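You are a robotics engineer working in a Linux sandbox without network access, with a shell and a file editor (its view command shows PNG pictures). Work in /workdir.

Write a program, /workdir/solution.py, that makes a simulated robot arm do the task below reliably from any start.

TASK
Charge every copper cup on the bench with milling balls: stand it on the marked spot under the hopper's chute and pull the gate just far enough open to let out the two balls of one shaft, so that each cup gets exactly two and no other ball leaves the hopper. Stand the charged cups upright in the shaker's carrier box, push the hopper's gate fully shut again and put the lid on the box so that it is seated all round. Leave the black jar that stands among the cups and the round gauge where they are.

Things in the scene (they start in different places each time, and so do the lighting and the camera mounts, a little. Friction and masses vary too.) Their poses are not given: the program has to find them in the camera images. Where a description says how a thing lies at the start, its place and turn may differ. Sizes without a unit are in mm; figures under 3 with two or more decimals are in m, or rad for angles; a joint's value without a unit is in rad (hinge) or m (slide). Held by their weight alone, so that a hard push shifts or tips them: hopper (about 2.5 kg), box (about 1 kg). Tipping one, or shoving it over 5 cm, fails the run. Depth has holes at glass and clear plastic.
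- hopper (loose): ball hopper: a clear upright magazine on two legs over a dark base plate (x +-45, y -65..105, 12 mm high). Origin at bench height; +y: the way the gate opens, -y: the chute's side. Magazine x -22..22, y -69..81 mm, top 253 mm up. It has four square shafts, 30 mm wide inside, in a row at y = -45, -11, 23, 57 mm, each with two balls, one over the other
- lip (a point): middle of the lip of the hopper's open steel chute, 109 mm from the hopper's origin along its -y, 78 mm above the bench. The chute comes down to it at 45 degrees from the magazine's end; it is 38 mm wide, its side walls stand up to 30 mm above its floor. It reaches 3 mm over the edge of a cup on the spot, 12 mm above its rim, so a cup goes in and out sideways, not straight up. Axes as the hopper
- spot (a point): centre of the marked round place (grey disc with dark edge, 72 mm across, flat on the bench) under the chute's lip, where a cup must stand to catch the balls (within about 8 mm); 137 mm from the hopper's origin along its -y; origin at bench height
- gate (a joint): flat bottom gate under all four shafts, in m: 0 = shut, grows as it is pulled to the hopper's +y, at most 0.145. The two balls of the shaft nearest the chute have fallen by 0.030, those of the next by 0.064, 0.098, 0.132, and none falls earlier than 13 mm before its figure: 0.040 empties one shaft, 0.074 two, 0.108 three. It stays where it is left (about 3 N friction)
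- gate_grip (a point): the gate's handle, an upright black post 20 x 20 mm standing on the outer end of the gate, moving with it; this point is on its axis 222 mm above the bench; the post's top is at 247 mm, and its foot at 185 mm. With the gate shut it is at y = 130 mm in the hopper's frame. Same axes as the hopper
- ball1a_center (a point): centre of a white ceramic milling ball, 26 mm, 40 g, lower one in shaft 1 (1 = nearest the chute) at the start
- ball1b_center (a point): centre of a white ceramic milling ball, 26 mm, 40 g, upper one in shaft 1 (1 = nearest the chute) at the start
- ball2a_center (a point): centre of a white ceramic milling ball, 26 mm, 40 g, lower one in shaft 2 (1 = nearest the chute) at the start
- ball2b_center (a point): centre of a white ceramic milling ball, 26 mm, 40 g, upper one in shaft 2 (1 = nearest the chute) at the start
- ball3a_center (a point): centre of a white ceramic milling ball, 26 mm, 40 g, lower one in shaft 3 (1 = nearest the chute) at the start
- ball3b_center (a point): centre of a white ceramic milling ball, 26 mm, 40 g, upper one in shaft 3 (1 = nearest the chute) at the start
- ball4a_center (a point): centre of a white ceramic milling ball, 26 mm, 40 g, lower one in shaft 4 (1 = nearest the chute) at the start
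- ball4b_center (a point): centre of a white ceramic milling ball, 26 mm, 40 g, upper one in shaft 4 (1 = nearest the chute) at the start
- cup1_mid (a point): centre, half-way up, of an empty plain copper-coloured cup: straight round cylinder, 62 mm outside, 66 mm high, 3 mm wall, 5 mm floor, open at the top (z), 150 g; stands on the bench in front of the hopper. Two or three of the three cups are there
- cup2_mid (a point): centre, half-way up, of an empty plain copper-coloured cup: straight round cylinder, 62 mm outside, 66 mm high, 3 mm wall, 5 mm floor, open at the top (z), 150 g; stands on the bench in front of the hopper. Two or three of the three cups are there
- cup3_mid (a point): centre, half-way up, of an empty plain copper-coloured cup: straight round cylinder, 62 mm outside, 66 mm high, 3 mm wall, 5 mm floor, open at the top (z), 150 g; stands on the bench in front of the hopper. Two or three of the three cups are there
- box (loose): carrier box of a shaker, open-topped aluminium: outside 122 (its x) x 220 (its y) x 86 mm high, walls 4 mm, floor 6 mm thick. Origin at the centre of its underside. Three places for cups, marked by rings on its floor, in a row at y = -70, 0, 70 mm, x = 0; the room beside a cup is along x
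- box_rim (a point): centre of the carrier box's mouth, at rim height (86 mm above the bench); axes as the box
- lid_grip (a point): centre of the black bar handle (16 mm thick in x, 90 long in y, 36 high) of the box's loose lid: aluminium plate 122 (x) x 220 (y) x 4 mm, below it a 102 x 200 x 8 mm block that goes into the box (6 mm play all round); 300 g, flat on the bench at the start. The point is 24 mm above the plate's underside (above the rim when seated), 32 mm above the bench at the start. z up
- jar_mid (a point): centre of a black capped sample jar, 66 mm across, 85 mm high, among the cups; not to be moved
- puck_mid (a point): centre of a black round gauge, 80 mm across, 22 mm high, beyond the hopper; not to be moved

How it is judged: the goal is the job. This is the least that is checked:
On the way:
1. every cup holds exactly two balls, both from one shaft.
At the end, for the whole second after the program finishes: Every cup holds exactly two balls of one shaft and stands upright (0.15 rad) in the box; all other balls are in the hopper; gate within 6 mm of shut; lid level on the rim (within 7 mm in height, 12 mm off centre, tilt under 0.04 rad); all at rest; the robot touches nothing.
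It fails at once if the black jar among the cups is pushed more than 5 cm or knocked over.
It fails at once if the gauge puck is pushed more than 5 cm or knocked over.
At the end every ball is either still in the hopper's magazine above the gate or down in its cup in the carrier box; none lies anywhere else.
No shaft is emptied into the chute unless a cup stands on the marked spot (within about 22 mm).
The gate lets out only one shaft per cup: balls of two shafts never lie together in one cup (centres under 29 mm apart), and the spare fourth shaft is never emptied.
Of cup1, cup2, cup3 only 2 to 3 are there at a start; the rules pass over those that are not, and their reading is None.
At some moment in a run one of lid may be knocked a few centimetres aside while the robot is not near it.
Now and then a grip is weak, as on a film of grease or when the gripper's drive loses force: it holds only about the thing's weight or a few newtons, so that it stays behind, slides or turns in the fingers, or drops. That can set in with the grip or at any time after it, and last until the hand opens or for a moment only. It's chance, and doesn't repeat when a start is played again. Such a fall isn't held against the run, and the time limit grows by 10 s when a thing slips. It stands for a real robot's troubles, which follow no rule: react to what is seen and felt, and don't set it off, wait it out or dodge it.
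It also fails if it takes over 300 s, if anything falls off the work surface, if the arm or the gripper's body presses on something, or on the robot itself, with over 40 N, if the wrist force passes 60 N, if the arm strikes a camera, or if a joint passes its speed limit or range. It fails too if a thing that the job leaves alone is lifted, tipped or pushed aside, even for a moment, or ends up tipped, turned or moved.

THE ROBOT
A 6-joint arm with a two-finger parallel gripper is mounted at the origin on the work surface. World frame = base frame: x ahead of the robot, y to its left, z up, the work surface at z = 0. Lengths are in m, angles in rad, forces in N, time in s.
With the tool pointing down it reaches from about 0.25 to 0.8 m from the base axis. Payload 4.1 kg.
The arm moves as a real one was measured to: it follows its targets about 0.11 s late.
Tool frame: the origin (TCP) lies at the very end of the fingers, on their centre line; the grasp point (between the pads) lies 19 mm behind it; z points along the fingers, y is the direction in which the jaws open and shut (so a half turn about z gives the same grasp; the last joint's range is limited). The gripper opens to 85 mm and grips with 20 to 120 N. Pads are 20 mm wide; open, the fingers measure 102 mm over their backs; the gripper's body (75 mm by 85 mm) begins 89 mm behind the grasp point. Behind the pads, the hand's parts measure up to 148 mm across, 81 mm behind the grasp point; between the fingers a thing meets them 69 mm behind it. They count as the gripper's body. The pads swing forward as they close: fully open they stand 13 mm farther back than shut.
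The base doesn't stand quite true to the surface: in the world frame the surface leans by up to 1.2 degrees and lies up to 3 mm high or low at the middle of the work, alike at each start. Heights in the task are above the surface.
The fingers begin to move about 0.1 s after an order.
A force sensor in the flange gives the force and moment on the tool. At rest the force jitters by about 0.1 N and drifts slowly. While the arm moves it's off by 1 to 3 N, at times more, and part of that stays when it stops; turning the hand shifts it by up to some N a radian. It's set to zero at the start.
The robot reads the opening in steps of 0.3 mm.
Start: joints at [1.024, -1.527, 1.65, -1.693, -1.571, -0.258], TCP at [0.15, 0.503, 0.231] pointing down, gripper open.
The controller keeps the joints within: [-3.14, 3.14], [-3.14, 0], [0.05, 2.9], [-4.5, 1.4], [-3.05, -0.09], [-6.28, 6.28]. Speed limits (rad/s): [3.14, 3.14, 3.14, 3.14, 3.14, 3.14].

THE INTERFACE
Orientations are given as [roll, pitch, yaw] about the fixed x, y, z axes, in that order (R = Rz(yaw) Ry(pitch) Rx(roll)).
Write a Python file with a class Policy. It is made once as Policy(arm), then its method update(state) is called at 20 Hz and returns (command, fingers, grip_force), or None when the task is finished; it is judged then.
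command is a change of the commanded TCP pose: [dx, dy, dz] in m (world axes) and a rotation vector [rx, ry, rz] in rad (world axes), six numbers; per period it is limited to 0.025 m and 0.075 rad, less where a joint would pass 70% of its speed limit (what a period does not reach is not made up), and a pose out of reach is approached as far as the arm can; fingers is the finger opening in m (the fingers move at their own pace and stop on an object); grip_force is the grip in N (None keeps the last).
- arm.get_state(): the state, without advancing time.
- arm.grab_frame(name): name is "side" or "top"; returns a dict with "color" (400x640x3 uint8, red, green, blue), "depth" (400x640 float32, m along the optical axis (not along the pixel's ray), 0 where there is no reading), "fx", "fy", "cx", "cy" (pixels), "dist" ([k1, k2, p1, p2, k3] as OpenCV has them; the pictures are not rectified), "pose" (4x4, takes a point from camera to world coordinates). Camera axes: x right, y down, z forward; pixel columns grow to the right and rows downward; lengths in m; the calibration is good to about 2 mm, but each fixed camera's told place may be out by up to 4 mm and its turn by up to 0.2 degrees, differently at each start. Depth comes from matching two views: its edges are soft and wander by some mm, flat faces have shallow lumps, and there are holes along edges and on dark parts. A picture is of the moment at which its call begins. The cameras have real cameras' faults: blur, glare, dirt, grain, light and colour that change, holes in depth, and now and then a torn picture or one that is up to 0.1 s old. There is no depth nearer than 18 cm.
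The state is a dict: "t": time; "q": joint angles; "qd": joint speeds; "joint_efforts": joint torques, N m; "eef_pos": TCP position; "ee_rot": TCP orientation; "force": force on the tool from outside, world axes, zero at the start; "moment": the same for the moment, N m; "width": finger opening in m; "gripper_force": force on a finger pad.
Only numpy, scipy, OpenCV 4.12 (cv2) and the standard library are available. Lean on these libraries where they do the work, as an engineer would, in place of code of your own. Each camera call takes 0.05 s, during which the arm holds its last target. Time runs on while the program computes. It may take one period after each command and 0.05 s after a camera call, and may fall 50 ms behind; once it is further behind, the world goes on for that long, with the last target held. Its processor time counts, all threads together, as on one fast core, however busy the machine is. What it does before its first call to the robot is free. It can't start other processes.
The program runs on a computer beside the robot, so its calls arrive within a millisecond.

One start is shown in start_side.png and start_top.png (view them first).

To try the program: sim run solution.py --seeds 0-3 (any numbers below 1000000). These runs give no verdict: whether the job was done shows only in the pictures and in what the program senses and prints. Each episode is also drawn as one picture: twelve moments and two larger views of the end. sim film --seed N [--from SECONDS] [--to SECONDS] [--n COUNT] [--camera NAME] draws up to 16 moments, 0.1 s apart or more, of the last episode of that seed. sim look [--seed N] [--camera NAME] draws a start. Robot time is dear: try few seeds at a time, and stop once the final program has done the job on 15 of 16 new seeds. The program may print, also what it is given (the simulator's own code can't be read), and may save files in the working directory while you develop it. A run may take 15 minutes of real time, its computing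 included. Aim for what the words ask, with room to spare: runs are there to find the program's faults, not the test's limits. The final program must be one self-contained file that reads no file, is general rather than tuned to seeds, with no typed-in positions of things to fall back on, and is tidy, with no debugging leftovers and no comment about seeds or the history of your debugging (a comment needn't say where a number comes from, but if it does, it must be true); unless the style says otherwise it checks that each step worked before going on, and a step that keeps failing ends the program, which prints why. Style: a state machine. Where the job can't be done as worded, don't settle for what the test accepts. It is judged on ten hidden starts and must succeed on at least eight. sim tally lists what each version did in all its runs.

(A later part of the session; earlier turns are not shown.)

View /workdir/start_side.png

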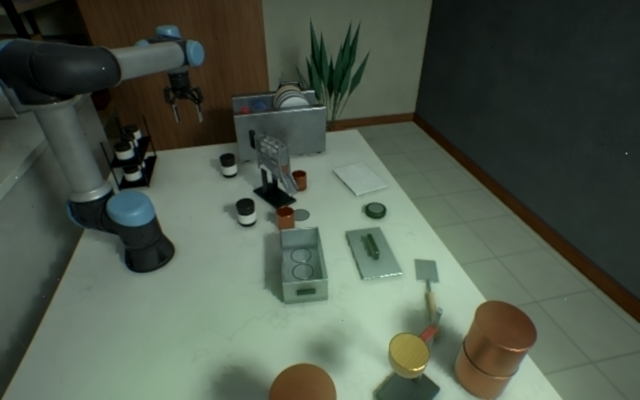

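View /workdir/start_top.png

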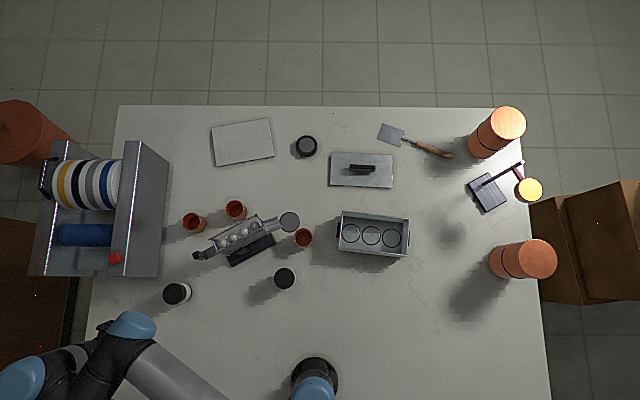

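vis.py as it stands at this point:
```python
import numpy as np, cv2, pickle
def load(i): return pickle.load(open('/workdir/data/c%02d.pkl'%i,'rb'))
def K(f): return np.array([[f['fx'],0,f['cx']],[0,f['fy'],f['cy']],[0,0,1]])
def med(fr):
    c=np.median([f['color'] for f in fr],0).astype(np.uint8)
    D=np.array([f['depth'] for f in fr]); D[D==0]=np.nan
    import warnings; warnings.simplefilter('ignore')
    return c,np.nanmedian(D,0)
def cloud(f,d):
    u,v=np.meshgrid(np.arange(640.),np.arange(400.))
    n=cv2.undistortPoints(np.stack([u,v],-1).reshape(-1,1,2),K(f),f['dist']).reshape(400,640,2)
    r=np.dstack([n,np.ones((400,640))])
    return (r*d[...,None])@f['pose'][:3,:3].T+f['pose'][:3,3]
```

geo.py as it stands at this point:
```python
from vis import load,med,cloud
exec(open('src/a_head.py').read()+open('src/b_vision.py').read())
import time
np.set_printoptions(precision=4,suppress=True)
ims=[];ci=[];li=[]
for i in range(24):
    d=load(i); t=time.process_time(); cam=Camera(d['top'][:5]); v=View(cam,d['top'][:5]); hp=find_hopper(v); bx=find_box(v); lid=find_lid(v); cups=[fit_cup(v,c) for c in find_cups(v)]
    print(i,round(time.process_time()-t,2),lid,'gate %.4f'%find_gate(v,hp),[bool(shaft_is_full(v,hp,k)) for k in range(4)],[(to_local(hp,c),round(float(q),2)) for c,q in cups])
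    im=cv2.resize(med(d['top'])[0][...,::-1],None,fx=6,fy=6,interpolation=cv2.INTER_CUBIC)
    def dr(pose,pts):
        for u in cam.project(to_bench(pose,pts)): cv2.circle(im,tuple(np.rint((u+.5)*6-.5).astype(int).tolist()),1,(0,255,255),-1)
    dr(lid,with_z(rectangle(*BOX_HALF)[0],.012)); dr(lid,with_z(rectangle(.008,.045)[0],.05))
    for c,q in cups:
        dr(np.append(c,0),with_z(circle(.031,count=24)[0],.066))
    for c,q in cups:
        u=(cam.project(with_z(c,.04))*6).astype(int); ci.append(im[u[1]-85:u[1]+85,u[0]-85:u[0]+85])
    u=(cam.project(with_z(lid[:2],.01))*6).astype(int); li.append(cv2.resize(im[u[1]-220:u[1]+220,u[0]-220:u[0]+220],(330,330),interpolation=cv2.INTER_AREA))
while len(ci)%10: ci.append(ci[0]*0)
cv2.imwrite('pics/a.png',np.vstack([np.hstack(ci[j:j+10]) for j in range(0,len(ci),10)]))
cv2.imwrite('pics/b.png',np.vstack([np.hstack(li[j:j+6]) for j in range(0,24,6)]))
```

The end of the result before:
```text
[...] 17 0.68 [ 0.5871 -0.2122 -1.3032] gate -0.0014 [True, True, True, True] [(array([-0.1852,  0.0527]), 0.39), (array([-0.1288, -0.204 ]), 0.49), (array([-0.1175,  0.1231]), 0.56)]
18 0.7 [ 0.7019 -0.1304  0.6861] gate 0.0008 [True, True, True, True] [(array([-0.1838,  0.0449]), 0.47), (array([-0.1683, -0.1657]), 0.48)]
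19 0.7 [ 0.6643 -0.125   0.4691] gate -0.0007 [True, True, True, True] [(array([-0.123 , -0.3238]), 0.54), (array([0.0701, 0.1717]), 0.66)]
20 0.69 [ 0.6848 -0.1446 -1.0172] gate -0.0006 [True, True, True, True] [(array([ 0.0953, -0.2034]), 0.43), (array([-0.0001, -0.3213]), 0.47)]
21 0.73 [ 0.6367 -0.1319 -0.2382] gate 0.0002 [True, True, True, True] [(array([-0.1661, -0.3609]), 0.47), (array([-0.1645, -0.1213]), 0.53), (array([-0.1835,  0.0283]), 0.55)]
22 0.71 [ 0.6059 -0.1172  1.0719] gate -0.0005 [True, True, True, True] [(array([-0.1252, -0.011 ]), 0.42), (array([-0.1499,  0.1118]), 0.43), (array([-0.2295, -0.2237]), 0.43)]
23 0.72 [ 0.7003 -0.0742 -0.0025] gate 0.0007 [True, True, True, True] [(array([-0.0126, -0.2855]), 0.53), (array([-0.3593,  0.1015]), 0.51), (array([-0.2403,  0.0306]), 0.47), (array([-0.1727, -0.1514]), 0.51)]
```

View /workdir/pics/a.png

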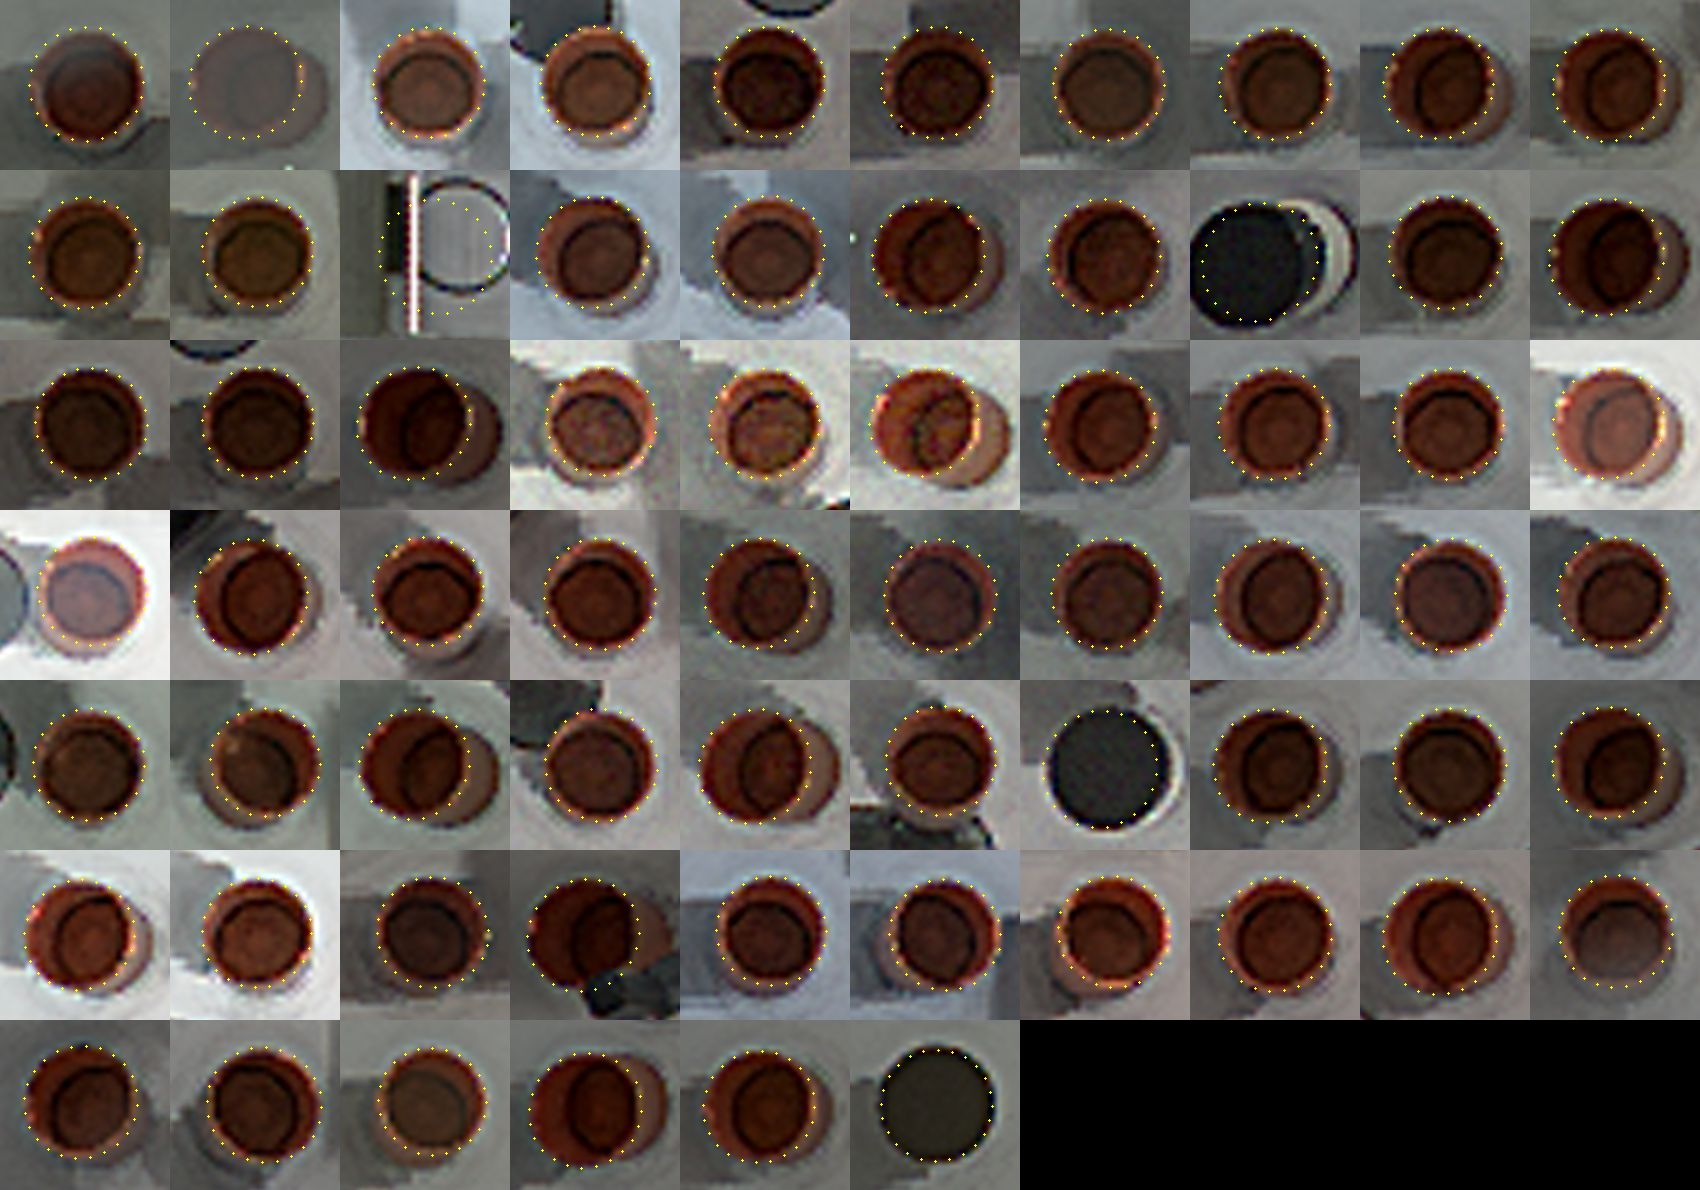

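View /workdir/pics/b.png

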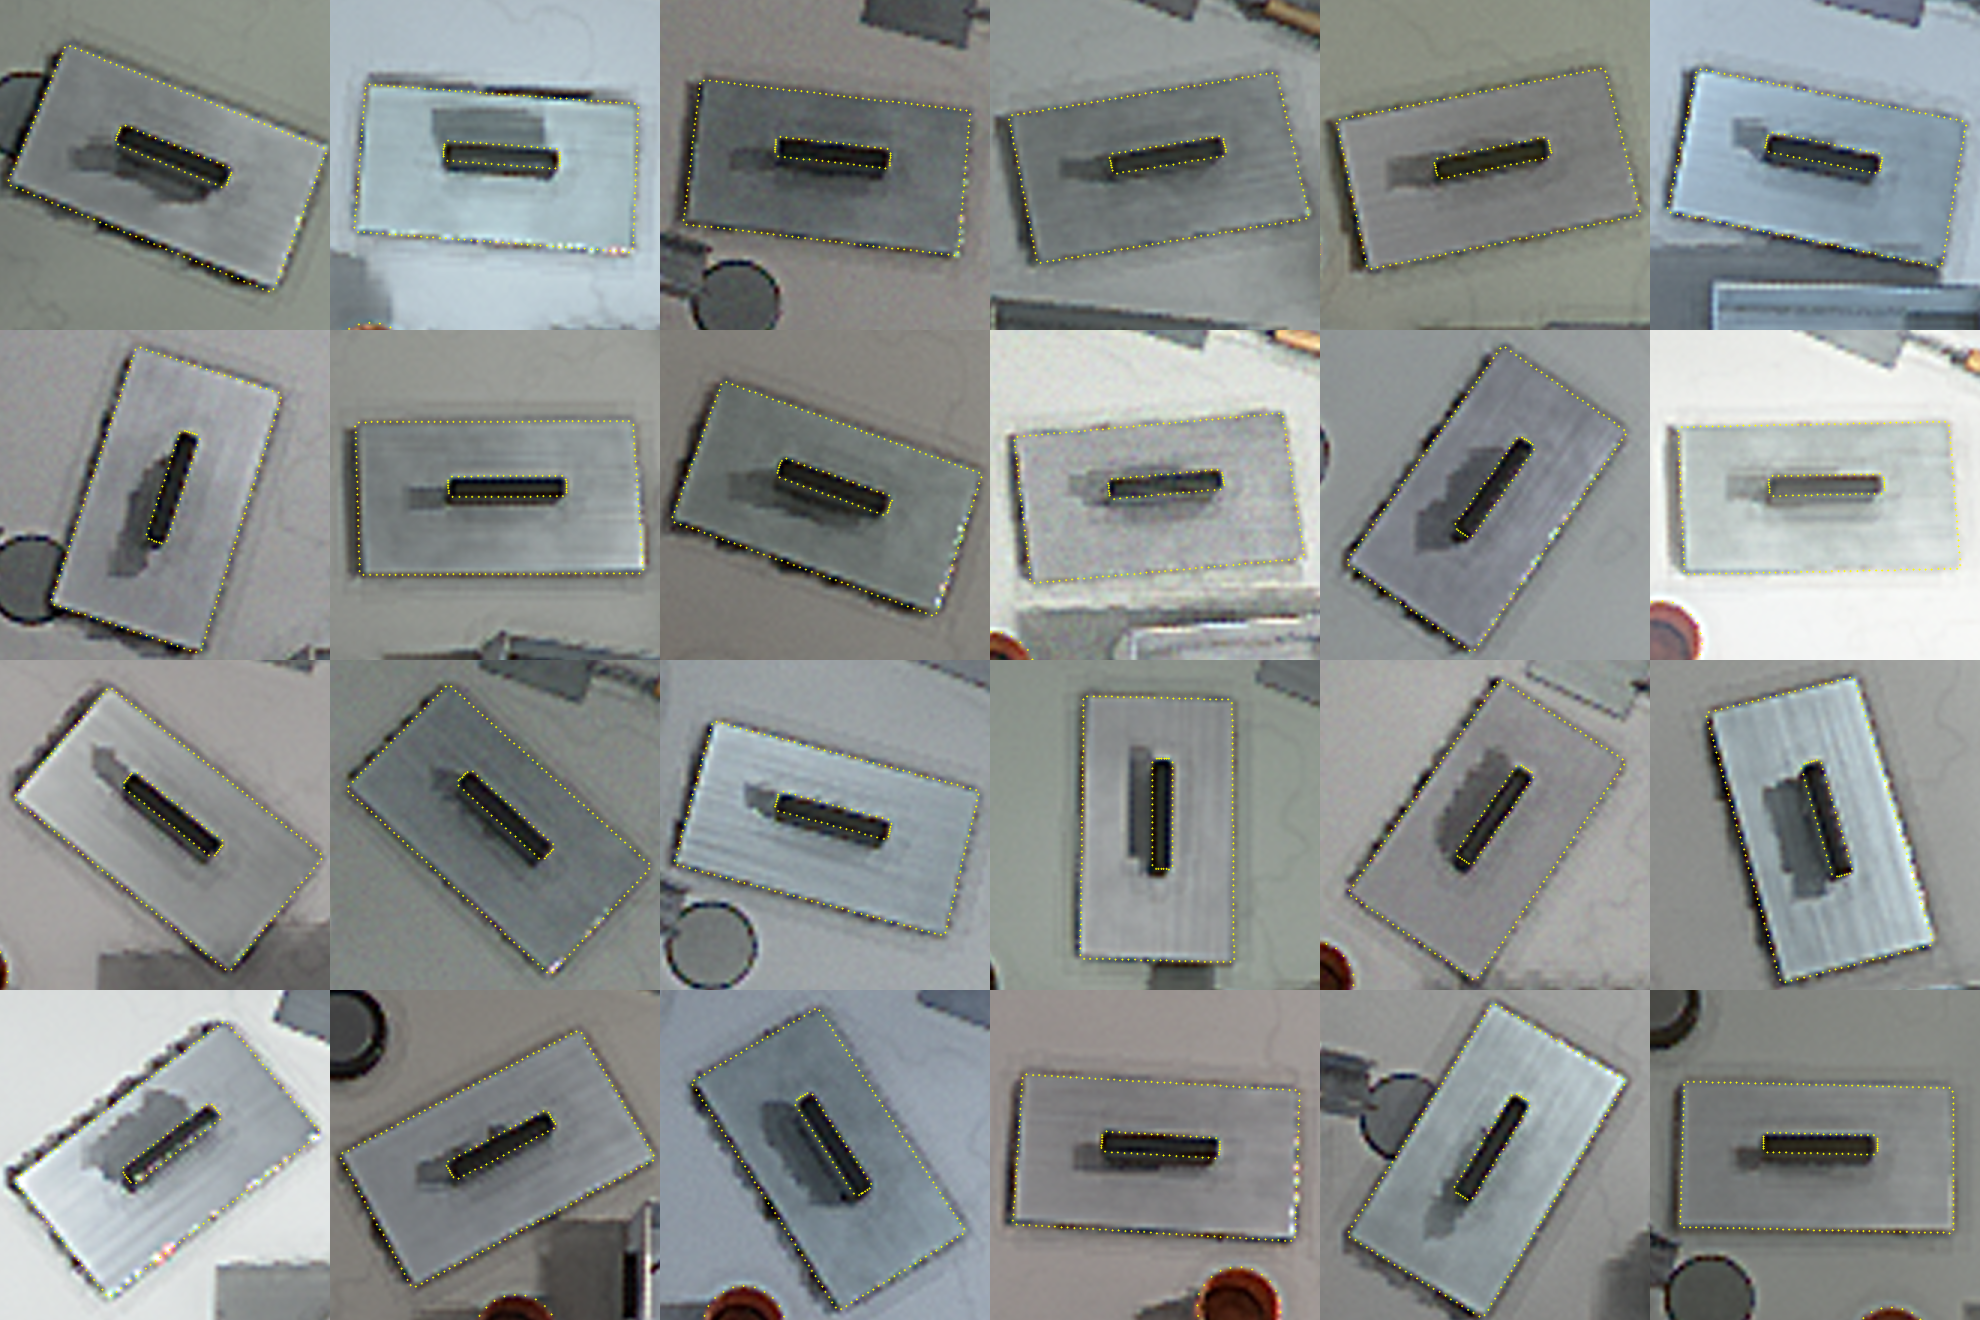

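```bash
cd /workdir; cat > g2.py <<'E'
from vis import load,med,cloud
exec(open('src/a_head.py').read()+open('src/b_vision.py').read())
np.set_printoptions(precision=3,suppress=True)
for i in range(24):
    d=load(i); cam=Camera(d['top'][:5]); v=View(cam,d['top'][:5])
    red=v.sample(v.red,with_z(MAP_XY,.05)); cop=v.sample(v.copper,with_z(MAP_XY,.05))
    r=np.linalg.norm(local_grid(.05),axis=-1)
    score=cover(red,r<.028)-cover(red,(r>.038)&(r<.05))
    for k in range(6):
        ix=np.unravel_index(score.argmax(),score.shape); c=MAP_XY[ix]; s=score[ix]; score[distance(MAP_XY,c)<.055]=-1
        if s<.05: break
        m=distance(MAP_XY,c)
        print(i,c,'s %.2f red %.2f cop %.2f'%(s,np.percentile(red[m<.028],20),np.percentile(cop[m<.028],20)),'h',np.percentile(v.relief[m<.036],[50,75,90]),'hc %.3f'%np.median(v.relief[m<.015]))
E
python3 g2.py
```

```text
0 [0.436 0.028] s 0.22 red 0.15 cop 0.28 h [0.009 0.019 0.025] hc 0.004
0 [ 0.38  -0.584] s 0.22 red 0.30 cop 0.39 h [0.002 0.198 0.202] hc 0.098
0 [ 0.764 -0.568] s 0.22 red 0.33 cop 0.43 h [0.147 0.203 0.205] hc 0.201
0 [ 0.82  -0.576] s 0.18 red 0.25 cop 0.39 h [0.201 0.203 0.204] hc 0.202
0 [ 0.776 -0.384] s 0.09 red -0.01 cop -0.01 h [0.    0.006 0.011] hc 0.000
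0 [0.488 0.312] s 0.08 red 0.04 cop 0.06 h [0.014 0.034 0.044] hc 0.008
1 [0.516 0.076] s 0.25 red 0.23 cop 0.51 h [0.01  0.024 0.033] hc 0.005
1 [ 0.488 -0.024] s 0.23 red 0.20 cop 0.40 h [0.016 0.027 0.034] hc 0.003
1 [ 0.376 -0.58 ] s 0.20 red 0.25 cop 0.35 h [0.031 0.203 0.204] hc 0.203
1 [ 0.82  -0.576] s 0.16 red 0.23 cop 0.41 h [0.2   0.202 0.204] hc 0.202
1 [ 0.76  -0.564] s 0.16 red 0.27 cop 0.44 h [0.199 0.202 0.203] hc 0.201
1 [ 0.768 -0.376] s 0.11 red 0.00 cop 0.00 h [0.003 0.01  0.015] hc 0.002
2 [ 0.384 -0.584] s 0.25 red 0.31 cop 0.47 h [0.002 0.2   0.202] hc 0.199
2 [0.48  0.032] s 0.24 red 0.20 cop 0.59 h [0.013 0.023 0.031] hc 0.006
2 [ 0.52 -0.06] s 0.23 red 0.18 cop 0.55 h [0.011 0.026 0.034] hc 0.004
2 [ 0.76  -0.564] s 0.20 red 0.31 cop 0.50 h [0.096 0.2   0.201] hc 0.200
2 [ 0.82  -0.576] s 0.18 red 0.26 cop 0.43 h [0.2   0.201 0.203] hc 0.200
2 [ 0.752 -0.436] s 0.10 red -0.02 cop -0.02 h [0.    0.008 0.015] hc 0.000
3 [0.46  0.252] s 0.27 red 0.22 cop 0.70 h [0.016 0.033 0.039] hc 0.006
3 [0.456 0.104] s 0.24 red 0.21 cop 0.55 h [0.013 0.023 0.03 ] hc 0.004
3 [ 0.46  -0.048] s 0.21 red 0.17 cop 0.41 h [0.009 0.023 0.029] hc 0.005
3 [ 0.764 -0.568] s 0.19 red 0.27 cop 0.32 h [0.184 0.2   0.202] hc 0.196
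3 [ 0.82  -0.576] s 0.15 red 0.20 cop 0.27 h [0.201 0.203 0.204] hc 0.203
3 [ 0.38  -0.588] s 0.15 red 0.23 cop 0.23 h [0.002 0.184 0.202] hc 0.101
4 [0.396 0.244] s 0.29 red 0.25 cop 0.76 h [0.018 0.031 0.037] hc 0.006
4 [0.44  0.104] s 0.27 red 0.25 cop 0.64 h [0.012 0.024 0.034] hc 0.003
4 [0.484 0.008] s 0.26 red 0.24 cop 0.56 h [0.011 0.027 0.036] hc 0.004
4 [ 0.76  -0.568] s 0.20 red 0.30 cop 0.37 h [0.2   0.204 0.205] hc 0.201
4 [ 0.376 -0.588] s 0.17 red 0.25 cop 0.26 h [0.002 0.201 0.204] hc 0.202
4 [ 0.816 -0.58 ] s 0.16 red 0.22 cop 0.30 h [0.202 0.203 0.204] hc 0.203
5 [ 0.508 -0.02 ] s 0.23 red 0.19 cop 0.49 h [0.012 0.027 0.034] hc 0.005
5 [0.508 0.144] s 0.23 red 0.20 cop 0.51 h [0.013 0.027 0.035] hc 0.002
5 [ 0.38  -0.584] s 0.19 red 0.25 cop 0.35 h [0.001 0.199 0.202] hc 0.199
5 [ 0.76  -0.564] s 0.17 red 0.27 cop 0.44 h [0.196 0.201 0.202] hc 0.200
5 [ 0.816 -0.576] s 0.14 red 0.19 cop 0.34 h [0.2   0.202 0.203] hc 0.201
5 [ 0.768 -0.384] s 0.09 red -0.02 cop -0.02 h [0.    0.004 0.013] hc 0.000
6 [0.424 0.244] s 0.29 red 0.25 cop 0.72 h [0.015 0.032 0.042] hc 0.006
6 [0.404 0.104] s 0.28 red 0.24 cop 0.64 h [0.012 0.023 0.03 ] hc 0.006
6 [ 0.764 -0.568] s 0.26 red 0.36 cop 0.52 h [0.197 0.201 0.202] hc 0.199
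6 [ 0.82  -0.576] s 0.21 red 0.29 cop 0.47 h [0.199 0.2   0.201] hc 0.199
6 [ 0.38  -0.588] s 0.20 red 0.30 cop 0.46 h [0.    0.195 0.204] hc 0.198
6 [ 0.776 -0.384] s 0.11 red -0.02 cop -0.02 h [0.001 0.007 0.015] hc 0.001
7 [0.328 0.312] s 0.22 red 0.18 cop 0.72 h [0.016 0.035 0.042] hc 0.005
7 [0.464 0.084] s 0.21 red 0.19 cop 0.59 h [0.013 0.027 0.035] hc 0.003
7 [ 0.76  -0.564] s 0.20 red 0.29 cop 0.45 h [0.096 0.2   0.201] hc 0.198
7 [ 0.38  -0.588] s 0.19 red 0.26 cop 0.38 h [0.001 0.198 0.203] hc 0.197
7 [ 0.816 -0.576] s 0.15 red 0.20 cop 0.32 h [0.2   0.201 0.203] hc 0.200
7 [ 0.772 -0.384] s 0.10 red -0.01 cop -0.01 h [0.003 0.008 0.013] hc 0.003
8 [0.464 0.396] s 0.25 red 0.20 cop 0.69 h [0.007 0.029 0.045] hc 0.005
8 [0.508 0.012] s 0.24 red 0.20 cop 0.65 h [0.009 0.02  0.03 ] hc 0.006
8 [ 0.464 -0.076] s 0.22 red 0.20 cop 0.57 h [0.008 0.02  0.03 ] hc 0.005
8 [ 0.764 -0.568] s 0.20 red 0.29 cop 0.40 h [0.194 0.199 0.201] hc 0.198
8 [ 0.376 -0.588] s 0.19 red 0.29 cop 0.37 h [0.    0.2   0.204] hc 0.200
8 [ 0.82 -0.58] s 0.17 red 0.23 cop 0.33 h [0.2   0.202 0.203] hc 0.202
9 [0.524 0.388] s 0.27 red 0.23 cop 0.54 h [0.016 0.034 0.044] hc 0.005
9 [0.488 0.092] s 0.24 red 0.21 cop 0.48 h [0.011 0.026 0.034] hc 0.004
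9 [ 0.524 -0.112] s 0.22 red 0.17 cop 0.39 h [0.012 0.026 0.036] hc 0.006
9 [ 0.384 -0.584] s 0.20 red 0.24 cop 0.32 h [0.002 0.2   0.202] hc 0.200
9 [ 0.768 -0.568] s 0.19 red 0.27 cop 0.41 h [0.194 0.201 0.202] hc 0.200
9 [ 0.824 -0.576] s 0.16 red 0.22 cop 0.35 h [0.2   0.201 0.202] hc 0.201
10 [0.412 0.212] s 0.34 red 0.30 cop 0.74 h [0.014 0.028 0.037] hc 0.006
10 [0.448 0.112] s 0.32 red 0.29 cop 0.72 h [0.016 0.027 0.031] hc 0.005
10 [0.48 0.  ] s 0.31 red 0.28 cop 0.66 h [0.013 0.023 0.029] hc 0.004
10 [ 0.38  -0.588] s 0.25 red 0.35 cop 0.47 h [0.004 0.201 0.203] hc 0.201
10 [ 0.76  -0.568] s 0.24 red 0.36 cop 0.50 h [0.197 0.203 0.204] hc 0.203
10 [ 0.816 -0.576] s 0.19 red 0.27 cop 0.41 h [0.2   0.202 0.203] hc 0.201
11 [0.428 0.256] s 0.20 red 0.16 cop 0.34 h [0.012 0.031 0.04 ] hc 0.007
11 [ 0.756 -0.568] s 0.19 red 0.28 cop 0.33 h [0.198 0.201 0.203] hc 0.199
11 [ 0.812 -0.576] s 0.15 red 0.21 cop 0.27 h [0.2   0.202 0.203] hc 0.200
11 [ 0.536 -0.12 ] s 0.13 red 0.07 cop 0.11 h [0.011 0.027 0.04 ] hc 0.007
11 [ 0.376 -0.588] s 0.11 red 0.15 cop 0.15 h [0.003 0.198 0.2  ] hc 0.198
11 [ 0.768 -0.384] s 0.09 red -0.02 cop -0.01 h [0.    0.006 0.012] hc 0.000
12 [0.388 0.184] s 0.26 red 0.24 cop 0.69 h [0.016 0.029 0.034] hc 0.005
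12 [0.556 0.004] s 0.26 red 0.23 cop 0.65 h [0.011 0.026 0.035] hc 0.008
12 [ 0.472 -0.064] s 0.25 red 0.22 cop 0.62 h [0.012 0.022 0.03 ] hc 0.006
12 [ 0.38  -0.584] s 0.24 red 0.32 cop 0.47 h [0.001 0.2   0.202] hc 0.197
12 [ 0.76  -0.564] s 0.20 red 0.30 cop 0.53 h [0.028 0.201 0.202] hc 0.190
12 [ 0.816 -0.576] s 0.16 red 0.21 cop 0.41 h [0.201 0.203 0.204] hc 0.202
13 [0.488 0.26 ] s 0.28 red 0.24 cop 0.63 h [0.017 0.033 0.041] hc 0.007
13 [0.484 0.036] s 0.26 red 0.22 cop 0.52 h [0.012 0.024 0.031] hc 0.005
13 [ 0.448 -0.088] s 0.23 red 0.17 cop 0.36 h [0.011 0.021 0.026] hc 0.003
13 [ 0.768 -0.568] s 0.21 red 0.29 cop 0.45 h [0.2   0.204 0.205] hc 0.203
13 [ 0.384 -0.588] s 0.20 red 0.26 cop 0.33 h [0.    0.202 0.204] hc 0.202
13 [ 0.824 -0.576] s 0.16 red 0.21 cop 0.36 h [0.2   0.202 0.204] hc 0.202
14 [0.504 0.116] s 0.26 red 0.22 cop 0.56 h [0.011 0.025 0.034] hc 0.005
14 [0.376 0.196] s 0.24 red 0.21 cop 0.56 h [0.017 0.027 0.037] hc 0.005
14 [ 0.436 -0.104] s 0.23 red 0.17 cop 0.42 h [0.014 0.025 0.03 ] hc 0.004
14 [ 0.38  -0.584] s 0.19 red 0.26 cop 0.36 h [0.005 0.2   0.202] hc 0.201
14 [ 0.764 -0.564] s 0.18 red 0.27 cop 0.44 h [0.199 0.201 0.202] hc 0.201
14 [ 0.82  -0.576] s 0.13 red 0.19 cop 0.38 h [0.2   0.202 0.203] hc 0.201
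15 [0.432 0.392] s 0.26 red 0.22 cop 0.73 h [0.017 0.035 0.047] hc 0.005
15 [ 0.516 -0.188] s 0.26 red 0.20 cop 0.53 h [0.016 0.031 0.04 ] hc 0.007
15 [0.428 0.004] s 0.24 red 0.21 cop 0.51 h [0.01  0.022 0.028] hc 0.004
15 [ 0.38  -0.588] s 0.20 red 0.28 cop 0.42 h [0.    0.2   0.203] hc 0.201
15 [ 0.764 -0.568] s 0.19 red 0.28 cop 0.49 h [0.196 0.201 0.203] hc 0.201
15 [ 0.82  -0.576] s 0.15 red 0.22 cop 0.40 h [0.201 0.203 0.204] hc 0.203
16 [0.336 0.332] s 0.25 red 0.21 cop 0.60 h [0.011 0.036 0.045] hc 0.007
16 [ 0.54  -0.068] s 0.24 red 0.20 cop 0.57 h [0.016 0.029 0.036] hc 0.008
16 [ 0.444 -0.108] s 0.23 red 0.19 cop 0.49 h [0.013 0.024 0.031] hc 0.005
16 [ 0.76  -0.572] s 0.21 red 0.29 cop 0.49 h [0.197 0.201 0.203] hc 0.201
16 [ 0.376 -0.588] s 0.18 red 0.25 cop 0.38 h [0.    0.17  0.202] hc 0.199
16 [ 0.816 -0.58 ] s 0.15 red 0.21 cop 0.37 h [0.201 0.202 0.203] hc 0.202
17 [0.492 0.284] s 0.23 red 0.19 cop 0.67 h [0.015 0.036 0.042] hc 0.005
17 [0.42  0.224] s 0.22 red 0.19 cop 0.63 h [0.016 0.029 0.036] hc 0.006
17 [ 0.448 -0.048] s 0.22 red 0.20 cop 0.56 h [0.009 0.021 0.028] hc 0.005
17 [ 0.372 -0.584] s 0.20 red 0.24 cop 0.37 h [0.003 0.202 0.204] hc 0.203
17 [ 0.816 -0.576] s 0.18 red 0.24 cop 0.38 h [0.201 0.202 0.204] hc 0.202
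17 [ 0.756 -0.564] s 0.17 red 0.26 cop 0.40 h [0.194 0.2   0.201] hc 0.196
18 [0.428 0.228] s 0.25 red 0.21 cop 0.61 h [0.015 0.032 0.039] hc 0.006
18 [0.48  0.032] s 0.23 red 0.21 cop 0.55 h [0.011 0.023 0.032] hc 0.007
18 [ 0.38  -0.588] s 0.20 red 0.29 cop 0.40 h [0.002 0.2   0.204] hc 0.200
18 [ 0.764 -0.568] s 0.19 red 0.27 cop 0.44 h [0.133 0.203 0.204] hc 0.202
18 [ 0.82  -0.576] s 0.15 red 0.21 cop 0.34 h [0.202 0.203 0.204] hc 0.202
18 [ 0.776 -0.384] s 0.07 red -0.02 cop -0.02 h [0.001 0.009 0.017] hc 0.001
19 [0.452 0.404] s 0.23 red 0.20 cop 0.78 h [0.009 0.034 0.044] hc 0.002
19 [ 0.432 -0.056] s 0.22 red 0.20 cop 0.58 h [0.01  0.02  0.025] hc 0.004
19 [ 0.516 -0.136] s 0.19 red 0.15 cop 0.41 h [0.01  0.025 0.033] hc 0.005
19 [ 0.384 -0.584] s 0.19 red 0.23 cop 0.28 h [0.001 0.2   0.201] hc 0.200
19 [ 0.824 -0.576] s 0.17 red 0.25 cop 0.43 h [0.199 0.2   0.201] hc 0.199
19 [ 0.76  -0.564] s 0.17 red 0.28 cop 0.43 h [0.193 0.2   0.201] hc 0.199
20 [ 0.764 -0.568] s 0.29 red 0.42 cop 0.55 h [0.197 0.202 0.203] hc 0.202
20 [ 0.544 -0.072] s 0.28 red 0.22 cop 0.62 h [0.012 0.027 0.035] hc 0.005
20 [ 0.436 -0.192] s 0.26 red 0.21 cop 0.56 h [0.012 0.026 0.035] hc 0.004
20 [ 0.38  -0.588] s 0.23 red 0.33 cop 0.48 h [0.004 0.199 0.202] hc 0.199
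20 [ 0.82  -0.576] s 0.22 red 0.27 cop 0.40 h [0.198 0.201 0.202] hc 0.200
20 [ 0.748 -0.452] s 0.09 red -0.02 cop -0.02 h [0.002 0.01  0.014] hc 0.004
21 [ 0.5   -0.168] s 0.32 red 0.26 cop 0.66 h [0.01  0.028 0.038] hc 0.006
21 [0.424 0.22 ] s 0.32 red 0.28 cop 0.78 h [0.013 0.028 0.036] hc 0.006
21 [0.468 0.076] s 0.30 red 0.28 cop 0.70 h [0.01  0.022 0.03 ] hc 0.006
21 [ 0.384 -0.584] s 0.27 red 0.33 cop 0.45 h [0.003 0.2   0.202] hc 0.199
21 [ 0.764 -0.564] s 0.23 red 0.36 cop 0.54 h [0.195 0.204 0.205] hc 0.203
21 [ 0.824 -0.576] s 0.22 red 0.33 cop 0.51 h [0.203 0.204 0.205] hc 0.204
22 [0.468 0.188] s 0.28 red 0.24 cop 0.61 h [0.02  0.032 0.039] hc 0.007
22 [ 0.42  -0.164] s 0.27 red 0.23 cop 0.65 h [0.011 0.026 0.035] hc 0.006
22 [ 0.764 -0.568] s 0.27 red 0.37 cop 0.54 h [0.193 0.201 0.203] hc 0.199
22 [0.508 0.064] s 0.23 red 0.17 cop 0.34 h [0.014 0.026 0.036] hc 0.006
22 [ 0.82  -0.576] s 0.20 red 0.29 cop 0.42 h [0.2   0.201 0.203] hc 0.201
22 [ 0.376 -0.588] s 0.20 red 0.29 cop 0.49 h [0.003 0.199 0.202] hc 0.201
23 [0.292 0.328] s 0.32 red 0.27 cop 0.89 h [0.015 0.035 0.044] hc 0.003
23 [0.392 0.232] s 0.32 red 0.28 cop 0.86 h [0.012 0.031 0.038] hc 0.006
23 [ 0.54  -0.128] s 0.25 red 0.20 cop 0.42 h [0.011 0.027 0.035] hc 0.003
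23 [ 0.812 -0.576] s 0.21 red 0.33 cop 0.40 h [0.202 0.205 0.206] hc 0.203
23 [ 0.756 -0.576] s 0.20 red 0.30 cop 0.35 h [0.003 0.203 0.206] hc 0.200
23 [ 0.372 -0.584] s 0.09 red 0.05 cop 0.04 h [0.    0.002 0.2  ] hc 0.000
```

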